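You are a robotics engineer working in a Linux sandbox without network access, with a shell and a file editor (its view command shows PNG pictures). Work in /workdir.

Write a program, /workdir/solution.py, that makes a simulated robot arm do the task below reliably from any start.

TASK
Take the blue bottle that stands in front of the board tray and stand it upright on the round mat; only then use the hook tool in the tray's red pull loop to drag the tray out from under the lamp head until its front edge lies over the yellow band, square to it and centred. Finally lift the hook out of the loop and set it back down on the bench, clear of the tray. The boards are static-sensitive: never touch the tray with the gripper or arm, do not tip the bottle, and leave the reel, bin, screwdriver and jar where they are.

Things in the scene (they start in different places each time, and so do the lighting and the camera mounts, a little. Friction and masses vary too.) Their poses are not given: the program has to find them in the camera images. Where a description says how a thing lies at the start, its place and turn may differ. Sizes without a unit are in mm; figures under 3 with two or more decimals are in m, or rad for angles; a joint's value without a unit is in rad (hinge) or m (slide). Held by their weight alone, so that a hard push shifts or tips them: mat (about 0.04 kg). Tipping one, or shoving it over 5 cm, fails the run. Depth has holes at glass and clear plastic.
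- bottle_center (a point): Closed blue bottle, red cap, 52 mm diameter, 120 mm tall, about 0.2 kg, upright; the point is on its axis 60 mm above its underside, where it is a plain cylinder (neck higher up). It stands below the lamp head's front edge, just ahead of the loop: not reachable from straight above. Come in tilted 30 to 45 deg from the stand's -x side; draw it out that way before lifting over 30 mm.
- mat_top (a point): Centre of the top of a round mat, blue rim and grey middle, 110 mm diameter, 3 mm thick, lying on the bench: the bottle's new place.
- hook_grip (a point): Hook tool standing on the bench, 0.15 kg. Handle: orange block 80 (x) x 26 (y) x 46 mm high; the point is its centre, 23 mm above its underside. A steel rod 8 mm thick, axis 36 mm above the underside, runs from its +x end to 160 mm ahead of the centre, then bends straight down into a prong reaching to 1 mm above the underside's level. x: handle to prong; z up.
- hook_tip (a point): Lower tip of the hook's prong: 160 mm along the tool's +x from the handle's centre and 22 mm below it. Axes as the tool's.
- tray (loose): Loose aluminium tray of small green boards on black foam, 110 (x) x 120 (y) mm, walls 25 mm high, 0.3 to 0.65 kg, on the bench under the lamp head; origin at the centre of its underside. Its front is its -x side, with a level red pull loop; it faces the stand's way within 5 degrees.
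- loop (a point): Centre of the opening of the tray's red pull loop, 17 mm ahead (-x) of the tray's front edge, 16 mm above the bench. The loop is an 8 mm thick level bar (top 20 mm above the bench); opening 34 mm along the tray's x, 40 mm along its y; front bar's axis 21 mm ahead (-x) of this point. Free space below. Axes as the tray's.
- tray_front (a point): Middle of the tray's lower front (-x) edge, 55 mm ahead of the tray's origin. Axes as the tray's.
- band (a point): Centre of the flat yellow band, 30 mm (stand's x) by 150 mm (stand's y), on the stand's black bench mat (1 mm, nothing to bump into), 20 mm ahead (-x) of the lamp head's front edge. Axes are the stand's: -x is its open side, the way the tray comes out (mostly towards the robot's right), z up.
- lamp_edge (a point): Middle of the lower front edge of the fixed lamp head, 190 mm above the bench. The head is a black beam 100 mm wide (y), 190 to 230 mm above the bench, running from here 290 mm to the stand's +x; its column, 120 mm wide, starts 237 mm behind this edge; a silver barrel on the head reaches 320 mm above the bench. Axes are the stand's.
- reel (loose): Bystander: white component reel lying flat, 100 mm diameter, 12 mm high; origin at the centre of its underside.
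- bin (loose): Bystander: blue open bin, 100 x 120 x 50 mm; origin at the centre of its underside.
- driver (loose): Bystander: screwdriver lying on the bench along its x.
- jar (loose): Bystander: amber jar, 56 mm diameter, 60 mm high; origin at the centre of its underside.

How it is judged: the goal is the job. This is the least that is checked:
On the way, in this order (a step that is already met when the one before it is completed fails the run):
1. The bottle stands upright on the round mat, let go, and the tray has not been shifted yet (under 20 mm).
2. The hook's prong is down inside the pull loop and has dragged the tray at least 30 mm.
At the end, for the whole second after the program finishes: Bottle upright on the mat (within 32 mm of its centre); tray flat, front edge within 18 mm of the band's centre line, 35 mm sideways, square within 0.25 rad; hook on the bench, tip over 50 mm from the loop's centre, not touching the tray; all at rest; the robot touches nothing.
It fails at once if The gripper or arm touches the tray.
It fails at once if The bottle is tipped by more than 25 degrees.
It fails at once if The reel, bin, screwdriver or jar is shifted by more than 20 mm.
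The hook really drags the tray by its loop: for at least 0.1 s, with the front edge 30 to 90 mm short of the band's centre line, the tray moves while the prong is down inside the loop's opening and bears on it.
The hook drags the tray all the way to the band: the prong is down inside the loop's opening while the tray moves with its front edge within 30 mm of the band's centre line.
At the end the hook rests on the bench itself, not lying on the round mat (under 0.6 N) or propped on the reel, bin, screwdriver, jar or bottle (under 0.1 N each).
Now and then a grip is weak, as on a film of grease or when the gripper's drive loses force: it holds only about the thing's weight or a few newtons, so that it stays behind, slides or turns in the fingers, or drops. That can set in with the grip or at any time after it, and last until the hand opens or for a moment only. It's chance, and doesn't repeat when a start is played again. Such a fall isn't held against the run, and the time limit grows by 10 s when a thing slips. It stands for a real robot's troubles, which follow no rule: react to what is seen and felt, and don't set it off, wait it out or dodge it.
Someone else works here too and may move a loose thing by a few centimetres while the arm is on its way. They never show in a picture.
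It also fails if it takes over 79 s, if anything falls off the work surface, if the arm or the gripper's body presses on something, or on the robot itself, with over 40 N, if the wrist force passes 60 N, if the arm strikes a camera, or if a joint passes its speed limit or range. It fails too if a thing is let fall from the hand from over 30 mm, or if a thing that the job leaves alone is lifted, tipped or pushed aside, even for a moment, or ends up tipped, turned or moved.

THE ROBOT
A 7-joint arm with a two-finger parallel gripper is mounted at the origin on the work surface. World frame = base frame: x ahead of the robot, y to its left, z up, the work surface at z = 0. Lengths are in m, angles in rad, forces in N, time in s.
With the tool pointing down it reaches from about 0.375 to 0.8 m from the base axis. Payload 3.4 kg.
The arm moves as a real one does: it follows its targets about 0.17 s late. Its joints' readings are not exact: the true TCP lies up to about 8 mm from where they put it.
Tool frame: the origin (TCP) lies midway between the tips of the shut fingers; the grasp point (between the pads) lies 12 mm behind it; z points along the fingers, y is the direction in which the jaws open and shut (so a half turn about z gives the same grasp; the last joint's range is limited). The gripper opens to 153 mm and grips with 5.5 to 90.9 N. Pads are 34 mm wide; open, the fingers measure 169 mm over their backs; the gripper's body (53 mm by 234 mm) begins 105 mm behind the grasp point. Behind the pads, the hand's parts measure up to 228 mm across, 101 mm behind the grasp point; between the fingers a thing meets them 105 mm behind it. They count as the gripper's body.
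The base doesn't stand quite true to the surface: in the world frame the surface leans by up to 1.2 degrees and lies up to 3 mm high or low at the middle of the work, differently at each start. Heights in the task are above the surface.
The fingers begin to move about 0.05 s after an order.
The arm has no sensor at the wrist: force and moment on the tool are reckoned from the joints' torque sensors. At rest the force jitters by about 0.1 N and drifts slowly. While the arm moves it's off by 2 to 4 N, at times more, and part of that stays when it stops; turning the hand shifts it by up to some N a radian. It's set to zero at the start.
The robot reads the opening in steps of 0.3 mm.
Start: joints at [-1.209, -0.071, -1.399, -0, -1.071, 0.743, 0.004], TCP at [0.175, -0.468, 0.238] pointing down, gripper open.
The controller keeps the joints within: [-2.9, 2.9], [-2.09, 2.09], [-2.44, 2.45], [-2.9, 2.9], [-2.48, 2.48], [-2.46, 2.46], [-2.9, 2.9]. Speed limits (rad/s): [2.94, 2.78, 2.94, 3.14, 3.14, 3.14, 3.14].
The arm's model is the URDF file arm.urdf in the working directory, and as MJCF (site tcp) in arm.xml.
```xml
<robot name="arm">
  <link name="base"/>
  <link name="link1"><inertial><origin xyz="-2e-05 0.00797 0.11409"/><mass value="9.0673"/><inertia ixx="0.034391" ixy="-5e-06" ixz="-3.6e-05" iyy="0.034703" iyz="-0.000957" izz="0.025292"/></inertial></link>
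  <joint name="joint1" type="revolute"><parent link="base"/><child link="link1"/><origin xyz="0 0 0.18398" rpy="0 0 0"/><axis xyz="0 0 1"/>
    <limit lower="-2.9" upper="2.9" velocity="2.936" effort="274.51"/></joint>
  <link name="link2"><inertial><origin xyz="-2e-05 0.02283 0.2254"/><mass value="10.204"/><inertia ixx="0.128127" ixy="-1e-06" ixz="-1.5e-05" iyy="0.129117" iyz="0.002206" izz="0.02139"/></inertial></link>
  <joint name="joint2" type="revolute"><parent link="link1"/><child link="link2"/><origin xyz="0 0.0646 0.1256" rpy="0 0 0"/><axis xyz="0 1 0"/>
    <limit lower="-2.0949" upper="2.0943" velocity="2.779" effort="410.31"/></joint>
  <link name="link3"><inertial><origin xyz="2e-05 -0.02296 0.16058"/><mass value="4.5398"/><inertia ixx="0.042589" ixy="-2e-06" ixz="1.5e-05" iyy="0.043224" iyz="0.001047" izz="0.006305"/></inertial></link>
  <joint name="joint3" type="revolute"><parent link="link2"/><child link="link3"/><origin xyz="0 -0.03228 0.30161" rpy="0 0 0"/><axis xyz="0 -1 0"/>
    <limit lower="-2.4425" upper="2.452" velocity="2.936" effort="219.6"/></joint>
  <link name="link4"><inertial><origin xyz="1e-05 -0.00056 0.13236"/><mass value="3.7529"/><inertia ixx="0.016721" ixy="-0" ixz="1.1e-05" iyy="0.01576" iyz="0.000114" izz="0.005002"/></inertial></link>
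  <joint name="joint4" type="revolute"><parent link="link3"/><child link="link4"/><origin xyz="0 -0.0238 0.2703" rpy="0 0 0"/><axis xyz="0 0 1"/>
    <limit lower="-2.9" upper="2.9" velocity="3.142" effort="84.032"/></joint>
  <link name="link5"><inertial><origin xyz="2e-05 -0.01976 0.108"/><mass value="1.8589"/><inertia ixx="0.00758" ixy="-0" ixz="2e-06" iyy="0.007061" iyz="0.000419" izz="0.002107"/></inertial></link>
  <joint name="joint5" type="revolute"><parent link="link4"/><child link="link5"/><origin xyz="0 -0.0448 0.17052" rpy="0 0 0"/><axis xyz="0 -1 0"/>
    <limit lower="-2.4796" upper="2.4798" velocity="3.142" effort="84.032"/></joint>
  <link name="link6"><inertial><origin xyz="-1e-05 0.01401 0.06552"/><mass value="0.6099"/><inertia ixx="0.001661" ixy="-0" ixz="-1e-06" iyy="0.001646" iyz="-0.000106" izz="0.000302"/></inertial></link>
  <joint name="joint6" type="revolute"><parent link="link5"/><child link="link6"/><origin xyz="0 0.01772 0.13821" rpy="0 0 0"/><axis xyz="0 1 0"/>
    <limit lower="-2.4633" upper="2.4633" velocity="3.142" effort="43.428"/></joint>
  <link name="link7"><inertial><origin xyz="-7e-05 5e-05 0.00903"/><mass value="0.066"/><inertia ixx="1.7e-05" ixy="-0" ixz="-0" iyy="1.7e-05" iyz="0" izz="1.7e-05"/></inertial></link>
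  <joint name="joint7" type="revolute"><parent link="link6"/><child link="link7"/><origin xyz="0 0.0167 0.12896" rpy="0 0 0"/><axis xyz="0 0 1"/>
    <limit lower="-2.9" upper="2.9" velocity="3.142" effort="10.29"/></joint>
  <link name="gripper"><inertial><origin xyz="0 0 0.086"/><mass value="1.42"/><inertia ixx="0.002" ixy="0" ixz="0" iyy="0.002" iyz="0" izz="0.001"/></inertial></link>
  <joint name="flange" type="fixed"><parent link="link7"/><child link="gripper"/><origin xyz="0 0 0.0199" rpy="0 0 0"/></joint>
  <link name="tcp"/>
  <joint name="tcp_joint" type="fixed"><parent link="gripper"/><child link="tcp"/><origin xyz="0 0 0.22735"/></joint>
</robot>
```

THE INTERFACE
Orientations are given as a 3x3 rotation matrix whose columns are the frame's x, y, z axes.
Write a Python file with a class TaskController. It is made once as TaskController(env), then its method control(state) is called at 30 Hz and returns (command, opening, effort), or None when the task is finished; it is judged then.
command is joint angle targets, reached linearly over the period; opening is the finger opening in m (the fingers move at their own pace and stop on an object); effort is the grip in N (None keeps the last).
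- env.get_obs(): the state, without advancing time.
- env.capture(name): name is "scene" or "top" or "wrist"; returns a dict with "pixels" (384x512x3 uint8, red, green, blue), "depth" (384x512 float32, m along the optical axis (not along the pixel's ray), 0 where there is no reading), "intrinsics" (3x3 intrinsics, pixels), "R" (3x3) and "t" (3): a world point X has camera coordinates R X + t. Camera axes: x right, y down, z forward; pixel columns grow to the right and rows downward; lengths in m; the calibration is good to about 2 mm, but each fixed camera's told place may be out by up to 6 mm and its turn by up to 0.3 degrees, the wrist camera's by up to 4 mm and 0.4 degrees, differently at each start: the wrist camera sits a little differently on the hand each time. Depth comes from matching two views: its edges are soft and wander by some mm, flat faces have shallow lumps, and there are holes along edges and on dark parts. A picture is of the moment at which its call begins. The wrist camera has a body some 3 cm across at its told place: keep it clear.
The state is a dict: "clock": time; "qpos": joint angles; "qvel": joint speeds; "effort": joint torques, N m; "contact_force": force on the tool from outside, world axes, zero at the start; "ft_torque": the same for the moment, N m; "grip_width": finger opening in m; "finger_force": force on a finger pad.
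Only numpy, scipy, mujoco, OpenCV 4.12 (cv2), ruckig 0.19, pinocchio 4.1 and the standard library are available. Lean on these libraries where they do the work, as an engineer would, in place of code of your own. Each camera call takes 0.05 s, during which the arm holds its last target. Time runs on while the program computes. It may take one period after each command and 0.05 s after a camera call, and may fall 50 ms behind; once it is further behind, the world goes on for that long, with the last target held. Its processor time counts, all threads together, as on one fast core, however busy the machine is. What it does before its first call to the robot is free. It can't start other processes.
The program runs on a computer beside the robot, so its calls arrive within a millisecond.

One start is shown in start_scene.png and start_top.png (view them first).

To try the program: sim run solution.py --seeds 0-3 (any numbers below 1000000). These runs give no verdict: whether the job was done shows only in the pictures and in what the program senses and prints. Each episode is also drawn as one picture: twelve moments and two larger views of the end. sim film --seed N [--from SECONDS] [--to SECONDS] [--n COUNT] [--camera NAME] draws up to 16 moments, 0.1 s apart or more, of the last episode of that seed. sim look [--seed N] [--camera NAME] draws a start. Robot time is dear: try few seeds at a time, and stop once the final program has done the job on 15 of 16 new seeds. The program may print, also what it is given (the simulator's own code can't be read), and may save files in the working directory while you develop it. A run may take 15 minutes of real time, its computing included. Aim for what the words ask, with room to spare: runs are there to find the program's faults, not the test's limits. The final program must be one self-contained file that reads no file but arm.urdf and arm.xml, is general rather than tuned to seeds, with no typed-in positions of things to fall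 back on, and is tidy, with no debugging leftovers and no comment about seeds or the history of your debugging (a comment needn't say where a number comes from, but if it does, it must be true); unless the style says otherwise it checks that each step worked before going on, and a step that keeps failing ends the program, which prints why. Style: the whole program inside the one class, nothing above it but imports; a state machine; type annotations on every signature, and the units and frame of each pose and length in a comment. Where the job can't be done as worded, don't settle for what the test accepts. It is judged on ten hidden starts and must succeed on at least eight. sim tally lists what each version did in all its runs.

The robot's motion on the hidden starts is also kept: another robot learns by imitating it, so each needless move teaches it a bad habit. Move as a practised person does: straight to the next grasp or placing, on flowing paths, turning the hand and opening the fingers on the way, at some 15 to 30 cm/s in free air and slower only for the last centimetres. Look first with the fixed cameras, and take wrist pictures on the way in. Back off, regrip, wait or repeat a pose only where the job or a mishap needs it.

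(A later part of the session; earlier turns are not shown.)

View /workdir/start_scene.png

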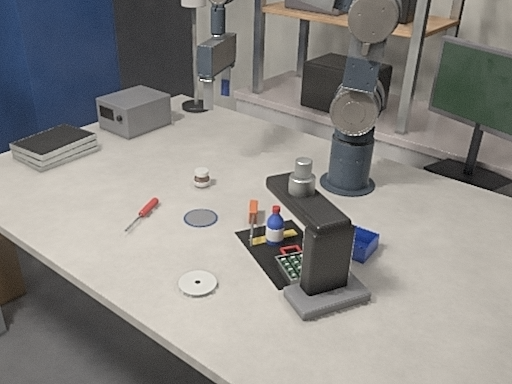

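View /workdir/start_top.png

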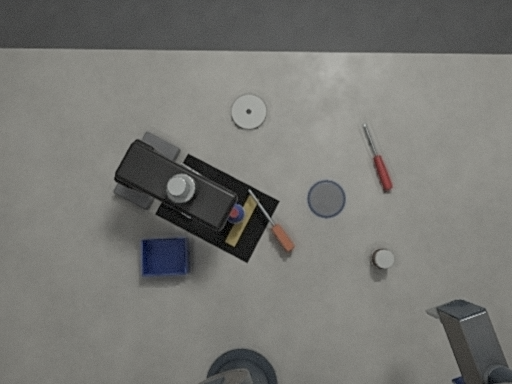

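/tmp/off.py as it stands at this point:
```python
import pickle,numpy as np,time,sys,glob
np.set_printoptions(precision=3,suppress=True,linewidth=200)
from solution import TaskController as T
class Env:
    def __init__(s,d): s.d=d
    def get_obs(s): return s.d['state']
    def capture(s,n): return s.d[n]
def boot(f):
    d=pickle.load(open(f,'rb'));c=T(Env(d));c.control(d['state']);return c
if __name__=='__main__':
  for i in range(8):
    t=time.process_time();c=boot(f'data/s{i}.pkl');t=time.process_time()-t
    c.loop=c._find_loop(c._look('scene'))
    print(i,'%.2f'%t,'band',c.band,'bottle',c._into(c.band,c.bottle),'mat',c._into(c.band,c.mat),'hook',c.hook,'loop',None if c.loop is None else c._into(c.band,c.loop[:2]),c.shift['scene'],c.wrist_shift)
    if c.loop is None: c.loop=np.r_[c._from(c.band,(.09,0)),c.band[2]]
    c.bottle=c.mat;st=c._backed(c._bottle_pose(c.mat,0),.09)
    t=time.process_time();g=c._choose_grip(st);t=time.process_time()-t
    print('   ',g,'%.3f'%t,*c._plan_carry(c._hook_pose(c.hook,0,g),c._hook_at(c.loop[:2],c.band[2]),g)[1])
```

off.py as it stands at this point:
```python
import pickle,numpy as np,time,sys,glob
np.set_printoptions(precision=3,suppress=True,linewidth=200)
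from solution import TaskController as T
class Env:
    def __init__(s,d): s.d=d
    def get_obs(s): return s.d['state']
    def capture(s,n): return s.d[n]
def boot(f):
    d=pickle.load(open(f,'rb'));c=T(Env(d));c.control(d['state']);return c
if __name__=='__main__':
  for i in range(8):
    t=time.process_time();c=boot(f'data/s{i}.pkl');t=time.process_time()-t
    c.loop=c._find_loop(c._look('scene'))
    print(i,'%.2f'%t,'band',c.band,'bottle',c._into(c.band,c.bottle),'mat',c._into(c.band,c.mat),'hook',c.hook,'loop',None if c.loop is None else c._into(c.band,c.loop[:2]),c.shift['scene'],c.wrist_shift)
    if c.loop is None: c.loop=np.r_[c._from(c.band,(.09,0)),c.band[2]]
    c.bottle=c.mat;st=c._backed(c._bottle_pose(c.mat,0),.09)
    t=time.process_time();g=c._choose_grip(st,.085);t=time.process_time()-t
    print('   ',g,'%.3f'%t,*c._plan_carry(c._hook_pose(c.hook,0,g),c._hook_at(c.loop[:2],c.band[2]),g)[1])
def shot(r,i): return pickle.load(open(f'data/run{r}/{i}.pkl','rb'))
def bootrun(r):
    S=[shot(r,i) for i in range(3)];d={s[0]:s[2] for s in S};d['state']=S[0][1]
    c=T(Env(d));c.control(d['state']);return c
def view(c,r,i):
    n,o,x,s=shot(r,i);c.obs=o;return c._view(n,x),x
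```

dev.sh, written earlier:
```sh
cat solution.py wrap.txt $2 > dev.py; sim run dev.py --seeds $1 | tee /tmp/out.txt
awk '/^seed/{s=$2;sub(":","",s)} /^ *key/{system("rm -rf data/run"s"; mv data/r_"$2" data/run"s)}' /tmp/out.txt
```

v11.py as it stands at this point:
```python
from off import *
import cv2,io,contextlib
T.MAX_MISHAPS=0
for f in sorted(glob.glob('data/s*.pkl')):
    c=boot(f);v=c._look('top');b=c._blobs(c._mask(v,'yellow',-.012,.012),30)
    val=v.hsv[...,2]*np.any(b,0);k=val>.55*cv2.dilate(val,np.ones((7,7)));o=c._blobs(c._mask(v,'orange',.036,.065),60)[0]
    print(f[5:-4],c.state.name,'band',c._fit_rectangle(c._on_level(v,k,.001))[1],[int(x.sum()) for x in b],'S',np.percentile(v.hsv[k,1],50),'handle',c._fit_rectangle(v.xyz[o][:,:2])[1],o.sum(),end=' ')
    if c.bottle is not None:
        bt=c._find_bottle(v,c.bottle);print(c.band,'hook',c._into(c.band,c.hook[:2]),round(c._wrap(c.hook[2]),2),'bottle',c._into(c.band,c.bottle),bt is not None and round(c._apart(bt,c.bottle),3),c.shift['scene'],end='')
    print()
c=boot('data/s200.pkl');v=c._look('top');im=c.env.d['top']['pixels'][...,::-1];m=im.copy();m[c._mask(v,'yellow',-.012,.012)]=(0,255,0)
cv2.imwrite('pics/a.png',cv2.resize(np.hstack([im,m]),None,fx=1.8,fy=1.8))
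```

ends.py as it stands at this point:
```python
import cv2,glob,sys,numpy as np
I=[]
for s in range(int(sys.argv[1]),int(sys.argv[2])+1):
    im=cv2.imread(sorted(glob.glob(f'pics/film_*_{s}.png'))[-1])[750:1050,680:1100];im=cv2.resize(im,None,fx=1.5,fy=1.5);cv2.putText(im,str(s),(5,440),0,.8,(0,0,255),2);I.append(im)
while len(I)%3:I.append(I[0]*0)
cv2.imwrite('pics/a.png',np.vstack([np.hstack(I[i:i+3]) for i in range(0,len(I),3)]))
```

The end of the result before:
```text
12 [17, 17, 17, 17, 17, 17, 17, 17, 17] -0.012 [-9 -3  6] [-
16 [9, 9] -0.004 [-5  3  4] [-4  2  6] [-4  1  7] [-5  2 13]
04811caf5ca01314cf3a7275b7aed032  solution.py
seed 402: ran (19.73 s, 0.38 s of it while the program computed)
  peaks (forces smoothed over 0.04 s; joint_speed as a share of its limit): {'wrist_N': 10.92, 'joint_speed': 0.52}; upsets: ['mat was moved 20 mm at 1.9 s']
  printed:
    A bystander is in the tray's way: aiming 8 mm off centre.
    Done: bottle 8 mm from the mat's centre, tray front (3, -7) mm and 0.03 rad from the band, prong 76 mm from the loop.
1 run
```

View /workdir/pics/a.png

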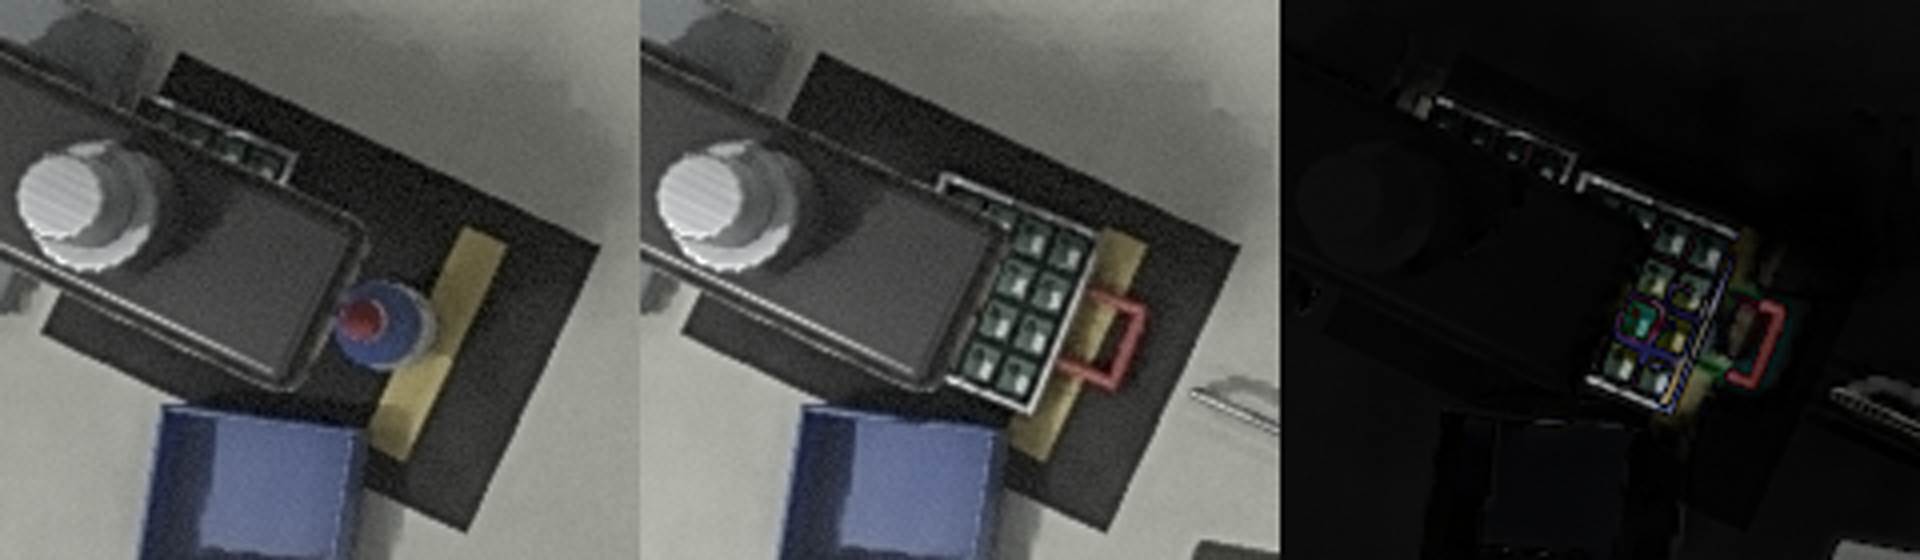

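```bash
cd /workdir; python3 -c "
from off import *
c=boot('data/s200.pkl');c.bottle=c.mat;print(c._tray_offset())"; python3 - <<'E'
import cv2,subprocess,numpy as np
F=[]
for a,b in ((0,3),(6.5,11),(13,19.3)):
    p=subprocess.check_output(f'sim film --seed 402 --from {a} --to {b} --n 4 --camera top',shell=True,text=True).split()[1];im=cv2.imread(p)
    F+=[(t,im[y+240:y+330,x+130:x+230]) for t,(y,x) in zip(np.linspace(a,b,4),((0,0),(0,600),(450,0),(450,600)))]
F=[F[i] for i in (0,1,2,4,5,6,10,11)];R=[]
for t,f in F:
    c=cv2.resize(np.vstack([f,np.clip(128+3*(f.astype(int)-F[0][1]),0,255).astype('u1')]),None,fx=2.4,fy=2.4,interpolation=cv2.INTER_CUBIC);cv2.putText(c,'%.1f'%t,(3,20),0,.6,(0,0,255),2);R.append(c)
cv2.imwrite('pics/a.png',np.hstack(R))
E
p=$(sim film --seed 402 --from 3.6 --to 5.8 --n 12 --camera wrist | awk '{print $2}'); cp $p pics/b.png
```

View /workdir/pics/a.png

View /workdir/pics/b.png

```text
-0.024
```

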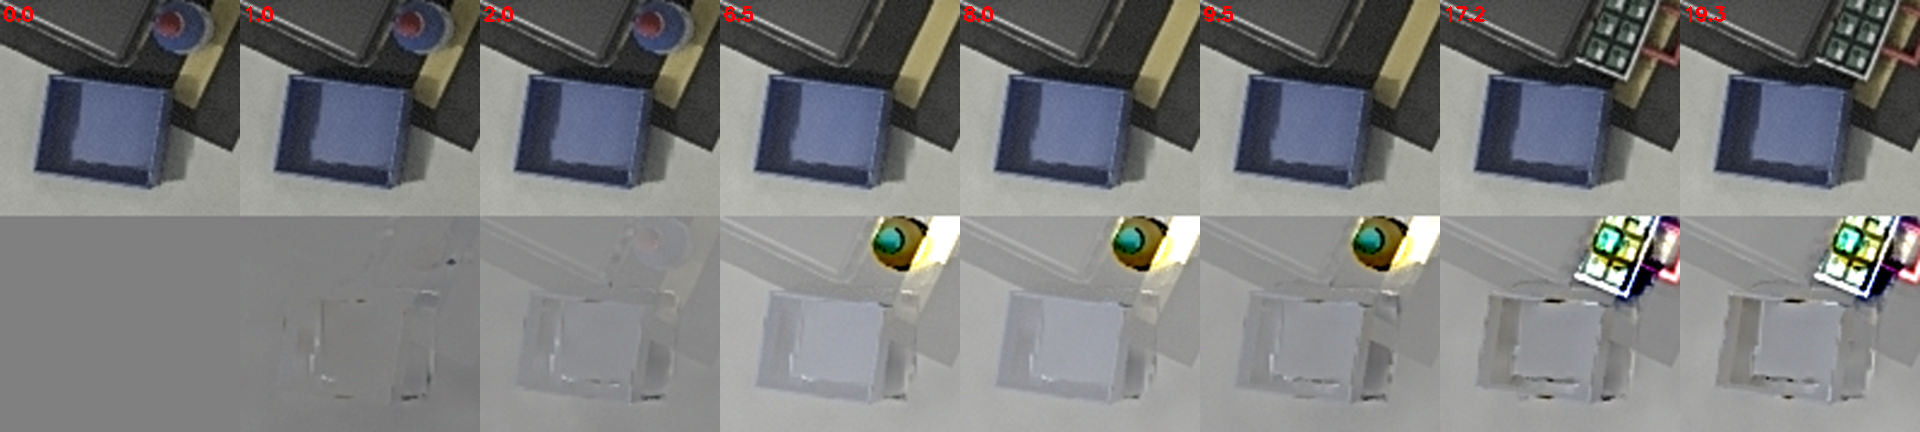

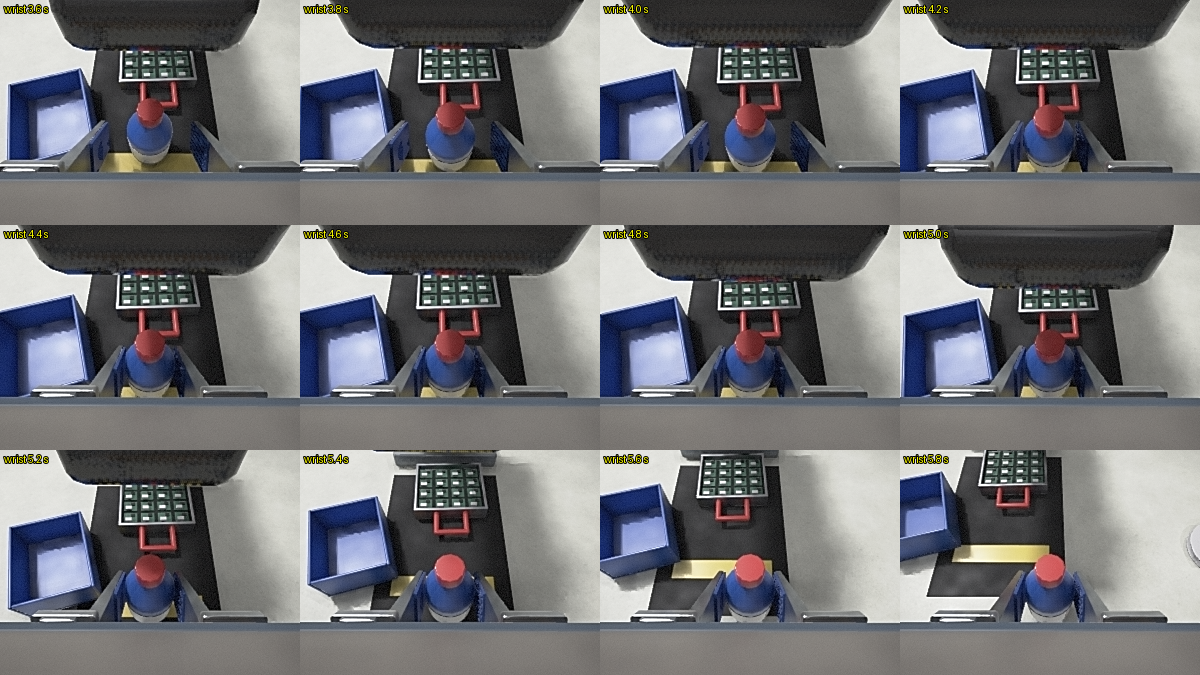

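```bash
cd /workdir; sim run solution.py --seeds 500-507 | grep -v drawn
```

```text
seed 500: ran (19.39 s, 0.16 s of it while the program computed)
  peaks (forces smoothed over 0.04 s; joint_speed as a share of its limit): {'wrist_N': 4.79, 'joint_speed': 0.52}; upsets: ['mat was moved 22 mm at 5.3 s']
  printed:
    Done: bottle 2 mm from the mat's centre, tray front (2, 2) mm and 0.01 rad from the band, prong 76 mm from the loop.
seed 501: ran (19.75 s)
  peaks (forces smoothed over 0.04 s; joint_speed as a share of its limit): {'wrist_N': 6.98, 'joint_speed': 0.67}
  printed:
    Done: bottle 7 mm from the mat's centre, tray front (-1, 2) mm and 0.03 rad from the band, prong 88 mm from the loop.
seed 502: ran (18.04 s, 0.11 s of it while the program computed)
  peaks (forces smoothed over 0.04 s; joint_speed as a share of its limit): {'wrist_N': 5.2, 'joint_speed': 0.7}; upsets: ['mat was moved 20 mm at 2.3 s']
  printed:
    Done: bottle 6 mm from the mat's centre, tray front (3, -5) mm and 0.01 rad from the band, prong 75 mm from the loop.
seed 503: ran (18.17 s)
  peaks (forces smoothed over 0.04 s; joint_speed as a share of its limit): {'wrist_N': 3.22, 'joint_speed': 0.46}
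  printed:
    Done: bottle 7 mm from the mat's centre, tray front (-0, -1) mm and -0.02 rad from the band, prong 86 mm from the loop.
seed 504: ran (19.5 s, 0.27 s of it while the program computed)
  peaks (forces smoothed over 0.04 s; joint_speed as a share of its limit): {'wrist_N': 6.16, 'joint_speed': 0.73}
  printed:
    Done: bottle 8 mm from the mat's centre, tray front (1, -0) mm and 0.06 rad from the band, prong 87 mm from the loop.
seed 505: ran (19.6 s, 0.07 s of it while the program computed)
  peaks (forces smoothed over 0.04 s; joint_speed as a share of its limit): {'wrist_N': 3.19, 'joint_speed': 0.52}
  printed:
    Done: bottle 5 mm from the mat's centre, tray front (4, 2) mm and 0.02 rad from the band, prong 82 mm from the loop.
seed 506: ran (19.7 s, 0.23 s of it while the program computed)
  peaks (forces smoothed over 0.04 s; joint_speed as a share of its limit): {'wrist_N': 5.48, 'joint_speed': 0.52}; upsets: ['mat was moved 34 mm at 5.3 s']
  printed:
    Done: bottle 4 mm from the mat's centre, tray front (-2, 1) mm and -0.02 rad from the band, prong 87 mm from the loop.
seed 507: ran (17.25 s, 0.08 s of it while the program computed)
  peaks (forces smoothed over 0.04 s; joint_speed as a share of its limit): {'wrist_N': 3.17, 'joint_speed': 0.44}
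  printed:
    Done: bottle 12 mm from the mat's centre, tray front (-3, -0) mm and -0.02 rad from the band, prong 84 mm from the loop.
8 run
```

```bash
cd /workdir; sim run solution.py --seeds 508-515 | grep -v drawn; python3 - <<'E'
import cv2,subprocess,numpy as np
R=[]
for s in range(500,516):
    o=subprocess.check_output(f'sim film --seed {s} --n 2 --camera top',shell=True,text=True);im=cv2.imread(o.split()[1]);h,w=im.shape[:2]
    a,b=[cv2.resize(x,(600,450))[70:350,60:520] for x in (im[:,:w//2],im[:,w//2:])]
    c=np.hstack([b,np.clip(128+(b.astype(int)-a),0,255).astype('u1')]);cv2.putText(c,str(s),(3,20),0,.6,(0,0,255),2);R.append(c)
for n,k in (('a',0),('b',8)): cv2.imwrite(f'pics/{n}.png',np.vstack([np.hstack(R[i:i+2]) for i in range(k,k+8,2)]))
E
```

View /workdir/pics/a.png

View /workdir/pics/b.png

```text
seed 508: ran (16.93 s, 0.25 s of it while the program computed)
  peaks (forces smoothed over 0.04 s; joint_speed as a share of its limit): {'wrist_N': 4.21, 'joint_speed': 0.43}; upsets: ['mat was moved 34 mm at 5.0 s']
  printed:
    Done: bottle 2 mm from the mat's centre, tray front (-2, 1) mm and -0.01 rad from the band, prong 86 mm from the loop.
seed 509: ran (18.31 s, 0.23 s of it while the program computed)
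  peaks (forces smoothed over 0.04 s; joint_speed as a share of its limit): {'wrist_N': 4.17, 'joint_speed': 0.36}
  printed:
    Done: bottle 5 mm from the mat's centre, tray front (-1, 3) mm and -0.04 rad from the band, prong 87 mm from the loop.
seed 510: ran (17.67 s)
  peaks (forces smoothed over 0.04 s; joint_speed as a share of its limit): {'wrist_N': 3.46, 'joint_speed': 0.4}
  printed:
    Done: bottle 4 mm from the mat's centre, tray front (0, 3) mm and 0.06 rad from the band, prong 78 mm from the loop.
seed 511: ran (18.72 s, 0.05 s of it while the program computed)
  peaks (forces smoothed over 0.04 s; joint_speed as a share of its limit): {'wrist_N': 7.3, 'joint_speed': 0.71}
  printed:
    Done: bottle 4 mm from the mat's centre, tray front (1, 3) mm and 0.01 rad from the band, prong 80 mm from the loop.
seed 512: ran (21.06 s, 0.19 s of it while the program computed)
  peaks (forces smoothed over 0.04 s; joint_speed as a share of its limit): {'wrist_N': 3.97, 'joint_speed': 0.52}
  printed:
    4.7 s, PLACE_BOTTLE: the bottle slipped -> RESCUE_BOTTLE
    Done: bottle 5 mm from the mat's centre, tray front (-1, -1) mm and 0.05 rad from the band, prong 74 mm from the loop.
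seed 513: ran (17.42 s, 0.05 s of it while the program computed)
  peaks (forces smoothed over 0.04 s; joint_speed as a share of its limit): {'wrist_N': 3.67, 'joint_speed': 0.45}; upsets: ['mat was moved 31 mm at 2.6 s']
  printed:
    Done: bottle 5 mm from the mat's centre, tray front (-3, 2) mm and 0.02 rad from the band, prong 84 mm from the loop.
seed 514: ran (19.31 s, 0.29 s of it while the program computed)
  peaks (forces smoothed over 0.04 s; joint_speed as a share of its limit): {'wrist_N': 2.94, 'joint_speed': 0.53}
  printed:
    Done: bottle 9 mm from the mat's centre, tray front (-0, 3) mm and 0.00 rad from the band, prong 88 mm from the loop.
seed 515: ran (20.31 s, 0.29 s of it while the program computed)
  peaks (forces smoothed over 0.04 s; joint_speed as a share of its limit): {'wrist_N': 6.22, 'joint_speed': 0.7}
  printed:
    10.5 s, TAKE_HOOK: the hook moved -> TAKE_HOOK
    Done: bottle 5 mm from the mat's centre, tray front (-1, 2) mm and 0.00 rad from the band, prong 74 mm from the loop.
8 run
```

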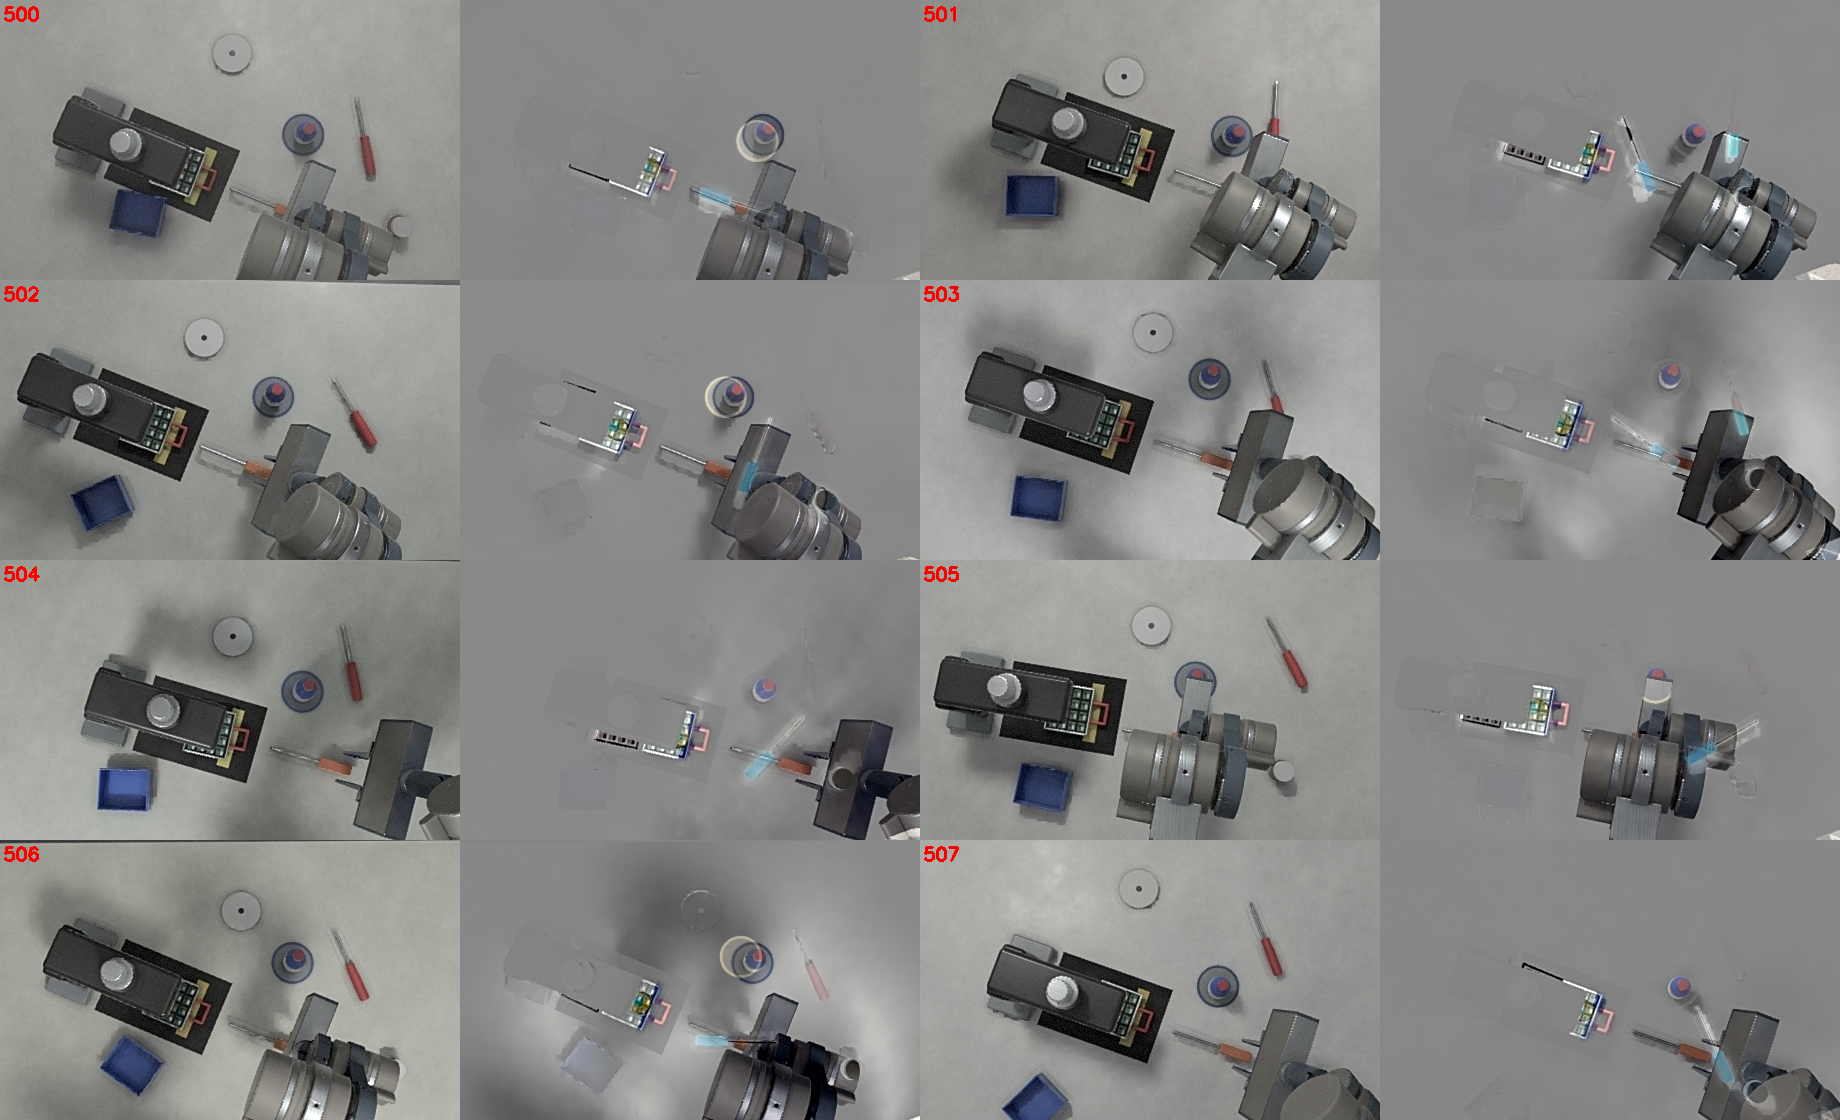

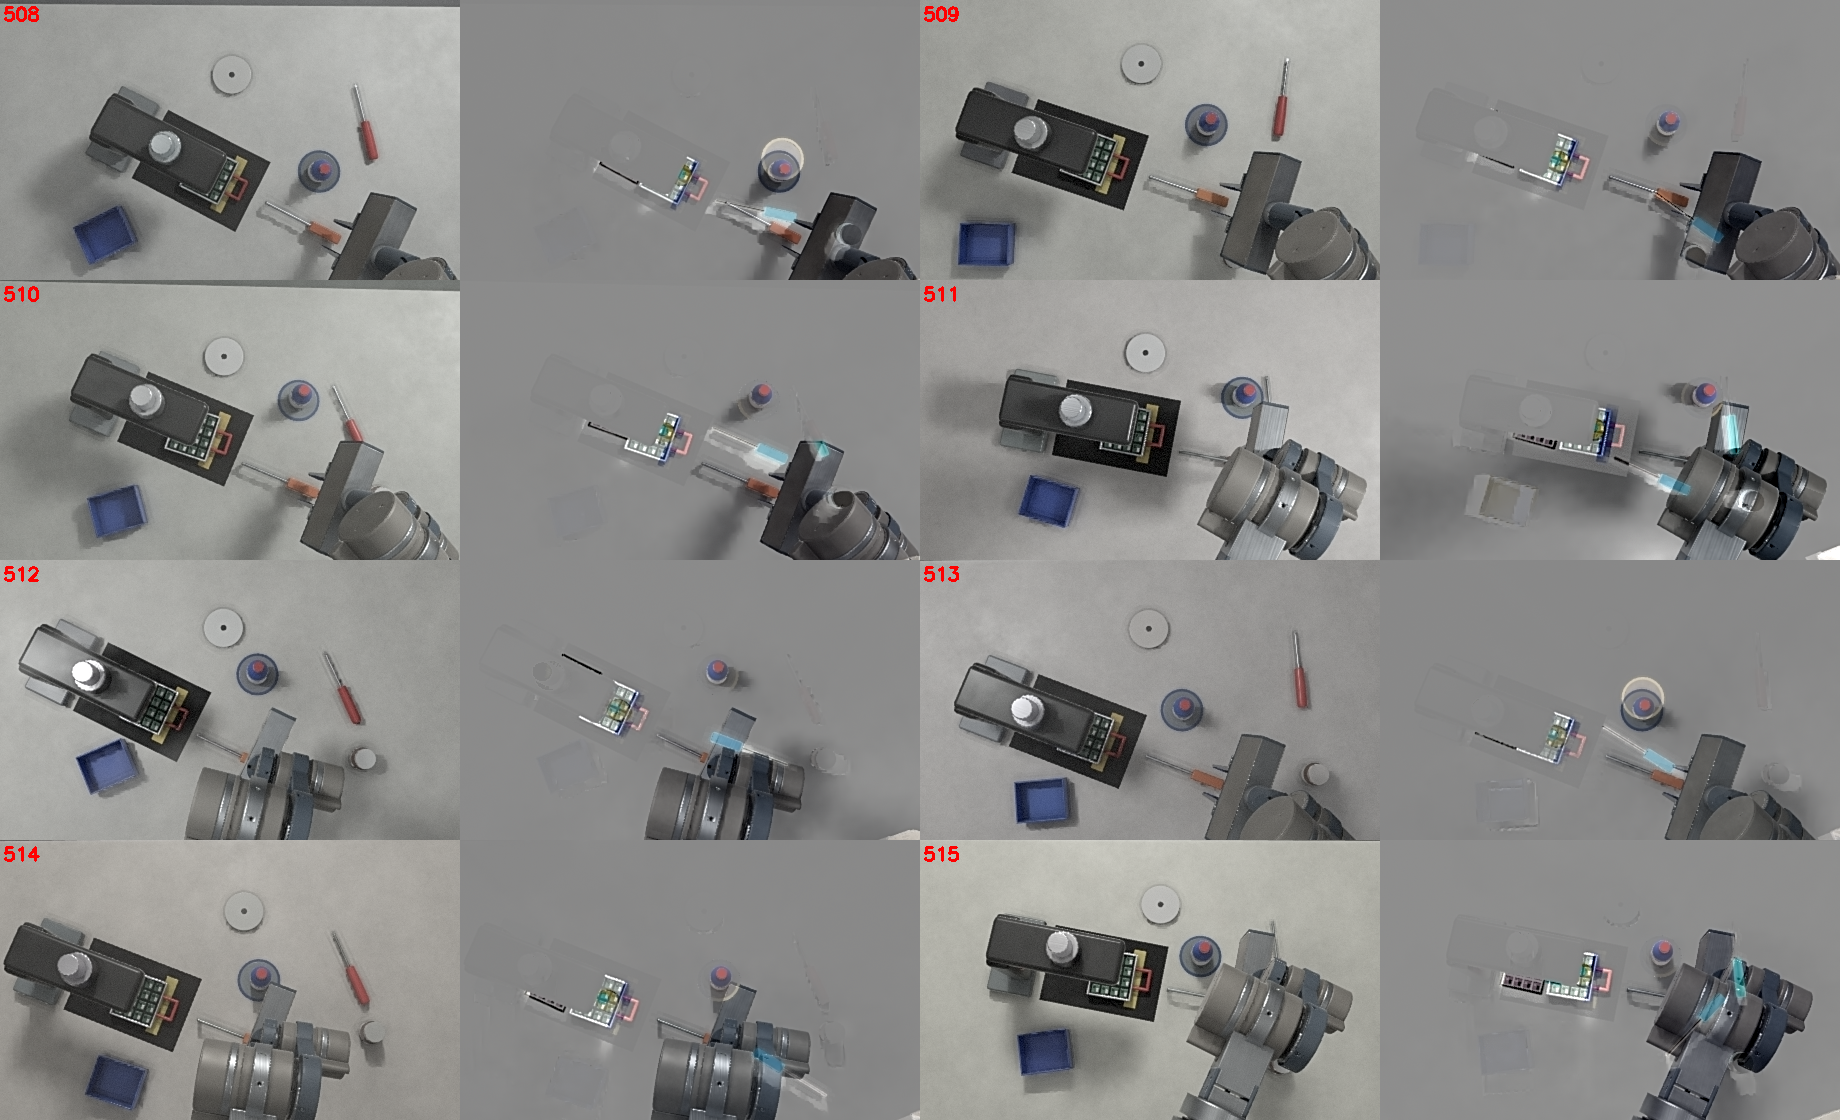

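```bash
cd /workdir && md5sum solution.py && sim tally; ls; sim film --seed 515 --from 9.5 --to 12 --camera wrist
```

```bash
cd /workdir && sed -n 1,60p solution.py && grep -n -i "seed\|open(\|debug\|imwrite\|np.save" solution.py; grep -n -B25 -A6 "hook moved" solution.py
```

```text
04811caf5ca01314cf3a7275b7aed032  solution.py
versions 1-2: 9 runs
version 3, dev.py: 2 runs, on seeds 3-4; peak wrist force 8 N, highest fall 0 mm, largest shift of a thing to be left alone 0 mm
version 4, dev.py: 6 runs, on seeds 5-10; peak wrist force 40 N, highest fall 0 mm, largest shift of a thing to be left alone 0 mm
version 5, dev.py: 6 runs, on seeds 11-16; peak wrist force 10 N, highest fall 0 mm, largest shift of a thing to be left alone 0 mm
version 6, dev.py: 3 runs, on seeds 0-2; peak wrist force 37 N, highest fall 24 mm, largest shift of a thing to be left alone 0 mm
version 7, dev.py: 2 runs, on seeds 0-1; peak wrist force 20 N, highest fall 19 mm, largest shift of a thing to be left alone 0 mm
version 8, solution.py: 11 runs, on seeds 100-110; peak wrist force 8 N, highest fall 0 mm, largest shift of a thing to be left alone 0 mm
version 9, dev.py: 1 runs, on seeds 109; peak wrist force 6 N, highest fall 0 mm, largest shift of a thing to be left alone 0 mm
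version 10, solution.py: 6 runs, on seeds 200-205; peak wrist force 6 N, highest fall 0 mm, largest shift of a thing to be left alone 0 mm
version 11, grab.py: 25 runs, on seeds 200,300-323; peak wrist force 0 N, highest fall 0 mm, largest shift of a thing to be left alone 0 mm
version 12, dev.py: 3 runs, on seeds 200,301,318; peak wrist force 6 N, highest fall 0 mm, largest shift of a thing to be left alone 0 mm
version 13, solution.py: 6 runs, on seeds 400-405; peak wrist force 11 N, highest fall 0 mm, largest shift of a thing to be left alone 0 mm
version 14, solution.py as it stands: 17 runs, on seeds 402,500-515; peak wrist force 11 N, highest fall 1 mm, largest shift of a thing to be left alone 0 mm
arm.urdf
arm.xml
data
dev.py
dev.sh
e1.py
e10.py
e11.py
e12.py
e13.py
e14.py
e15.py
e16.py
e17.py
e18.py
e2.py
e3.py
e4.py
e5.py
e6.py
e7.py
e8.py
e9.py
ed.py
ends.py
f.py
fuzz.py
grab.py
off.py
old.py
pics
plot.py
reg.py
sheet.py
solution.py
start_scene.png
start_top.png
tamper.txt
v.py
v10.py
v11.py
v12.py
v2.py
v3.py
v4.py
v5.py
v6.py
v7.py
v8.py
v9.py
wrap.txt
picture: /workdir/pics/part_29_515.png
```

```text
from __future__ import annotations

from collections import Counter
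from collections.abc import Callable, Generator
from enum import Enum, auto
from itertools import pairwise, product
from typing import Any, NamedTuple

import cv2
import mujoco
import numpy as np
from scipy.optimize import least_squares
from scipy.spatial.transform import Rotation


class TaskController:
    """Stands the bottle on the mat, drags the tray to the band with the hook, puts the hook down.

    Units are m, rad, s and N throughout. Frames:
      world   the robot's base frame.
      bench   the world frame levelled to the bench top. All is in this frame unless stated.
      stand   origin at the band's centre, +x under the lamp, z up.
      tool    the gripper's axes, with the origin moved from the TCP to the grasp point.
    A "place" is (x, y, yaw) of a thing on the bench.
    A "pose" is (x, y, z, yaw, tilt) of the hand: the grasp point, the heading of the side that
    carries the camera, and the lean of the fingers from straight down towards that heading.

    Each state is a generator that yields once a control period and returns the next state.
    """

    class State(Enum):
        SURVEY = auto()
        TAKE_BOTTLE = auto()
        PLACE_BOTTLE = auto()
        LEAVE_BOTTLE = auto()
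        RESCUE_BOTTLE = auto()
        TAKE_HOOK = auto()
        ENGAGE_LOOP = auto()
        DRAG_TRAY = auto()
        STOW_HOOK = auto()
        RESCUE_HOOK = auto()
        INSPECT = auto()
        DONE = auto()
        FAILED = auto()

    class Mishap(Exception):
        """A step went wrong; args are the reason and the state that deals with it."""

    class View(NamedTuple):
        xyz: np.ndarray  # per pixel: bench x, y and height above the bench, m
        tool: np.ndarray | None  # per pixel: tool frame, m (wrist camera only)
        valid: np.ndarray  # per pixel: has depth and is not part of the hand
        hsv: np.ndarray  # per pixel: OpenCV hue, saturation, value
        eye: np.ndarray  # the camera's centre, as xyz, m

    class Grip(NamedTuple):
        side: int  # +1: the wrist camera is on the prong's side, -1: on the other
        tilt: float  # the hand's tilt at which the hook is level, rad
        along: float  # grasp point ahead of the handle's centre, hook's x, m
        up: float  # grasp point above the handle's underside, m
299:        yield from self._open(self.opening)
331:        yield from self._open(self._bottle_opening())
443:        yield from self._open(self._hook_opening(spot))
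465:        yield from self._open(self._hook_opening(self.hook))
940:    def _open(self, opening: float) -> Generator[None, None, None]:
329-                yield from self._follow([(standing, self.GENTLE)], watch, touch=True)
330-        self.bottle = self._hand()[:2]
331-        yield from self._open(self._bottle_opening())
332-        yield from self._pause(0.2)
333-        for camera in ("wrist", "scene", "top"):
334-            if (seen := self._find_bottle(self._look(camera), hand[:2], 0.2)) is not None:
335-                break
336-        self._require(seen is not None, "no upright bottle is to be seen", self.State.FAILED)
337-        self.bottle, hand = seen, self.trail[-1]
338-        if self._apart(hand, self.bottle) < 0.015:
339-            return self.State.LEAVE_BOTTLE if self._bottle_on_mat() else self.State.TAKE_BOTTLE
340-        if abs(self._into(np.r_[hand[:2], hand[3]], self.bottle)[1]) > 0.012:  # not between the jaws
341-            clear = self._backed(hand, max(0.16 - hand[2], 0) / np.cos(hand[4]))
342-            above = np.r_[clear[:2] + self.bottle - hand[:2], clear[2:]]
343-            yield from self._follow([(clear, self.CARRY), (above, self.CARRY)], settle=False)
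344-        return self.State.TAKE_BOTTLE
345-
346-    def _take_hook(self) -> Generator[None, None, State]:
347-        """Grips the handle from above, the way round that makes for the best carry."""
348-        def watch() -> None:
349-            view = self._look("wrist")
350-            if (seen := self._find_hook(view)) is not None:
351-                moved, self.hook = self._apart(seen, self.hook), seen
352-                self._map_clutter(view)
353-                self.opening = min(self.opening, self._hook_opening(seen))
354:                self._require(moved < 0.010 or len(self.route) > 2, "the hook moved", self.state)
355-
356-        hand = self.trail[-1].copy()
357-        at_bottle = self._apart(hand, self.bottle) < self.BOTTLE_RADIUS
358-        start, lift = self._backed(hand, 0.105 * at_bottle), 0.085
359-        way = np.linspace(start[:2], self.hook[:2], 20)[3:]
360-        if np.linalg.norm(way - self.bottle, axis=1).min() < 0.075:
```

View /workdir/pics/part_29_515.png

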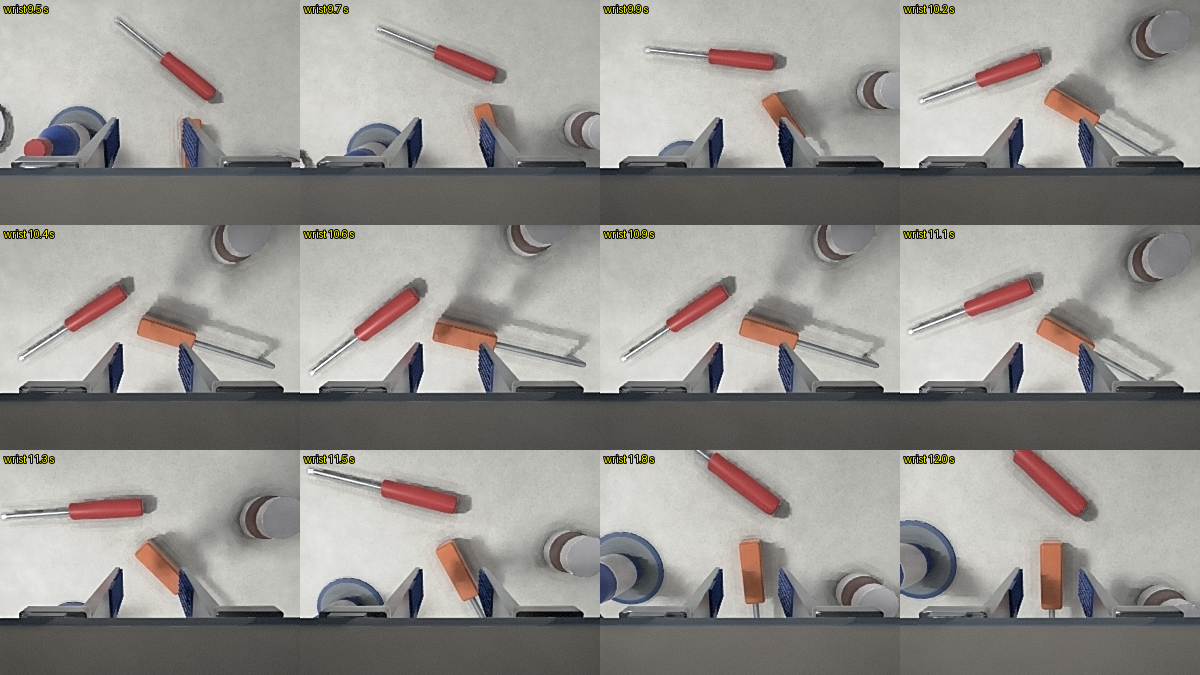

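```bash
cd /workdir && mkdir -p dev_files && mv data dev.py dev.sh e[0-9]*.py ed.py ends.py f.py fuzz.py grab.py off.py old.py plot.py reg.py sheet.py tamper.txt v.py v[0-9]*.py wrap.txt dev_files/ && ls && md5sum solution.py
```

```text
arm.urdf
arm.xml
dev_files
pics
solution.py
start_scene.png
start_top.png
04811caf5ca01314cf3a7275b7aed032  solution.py
```

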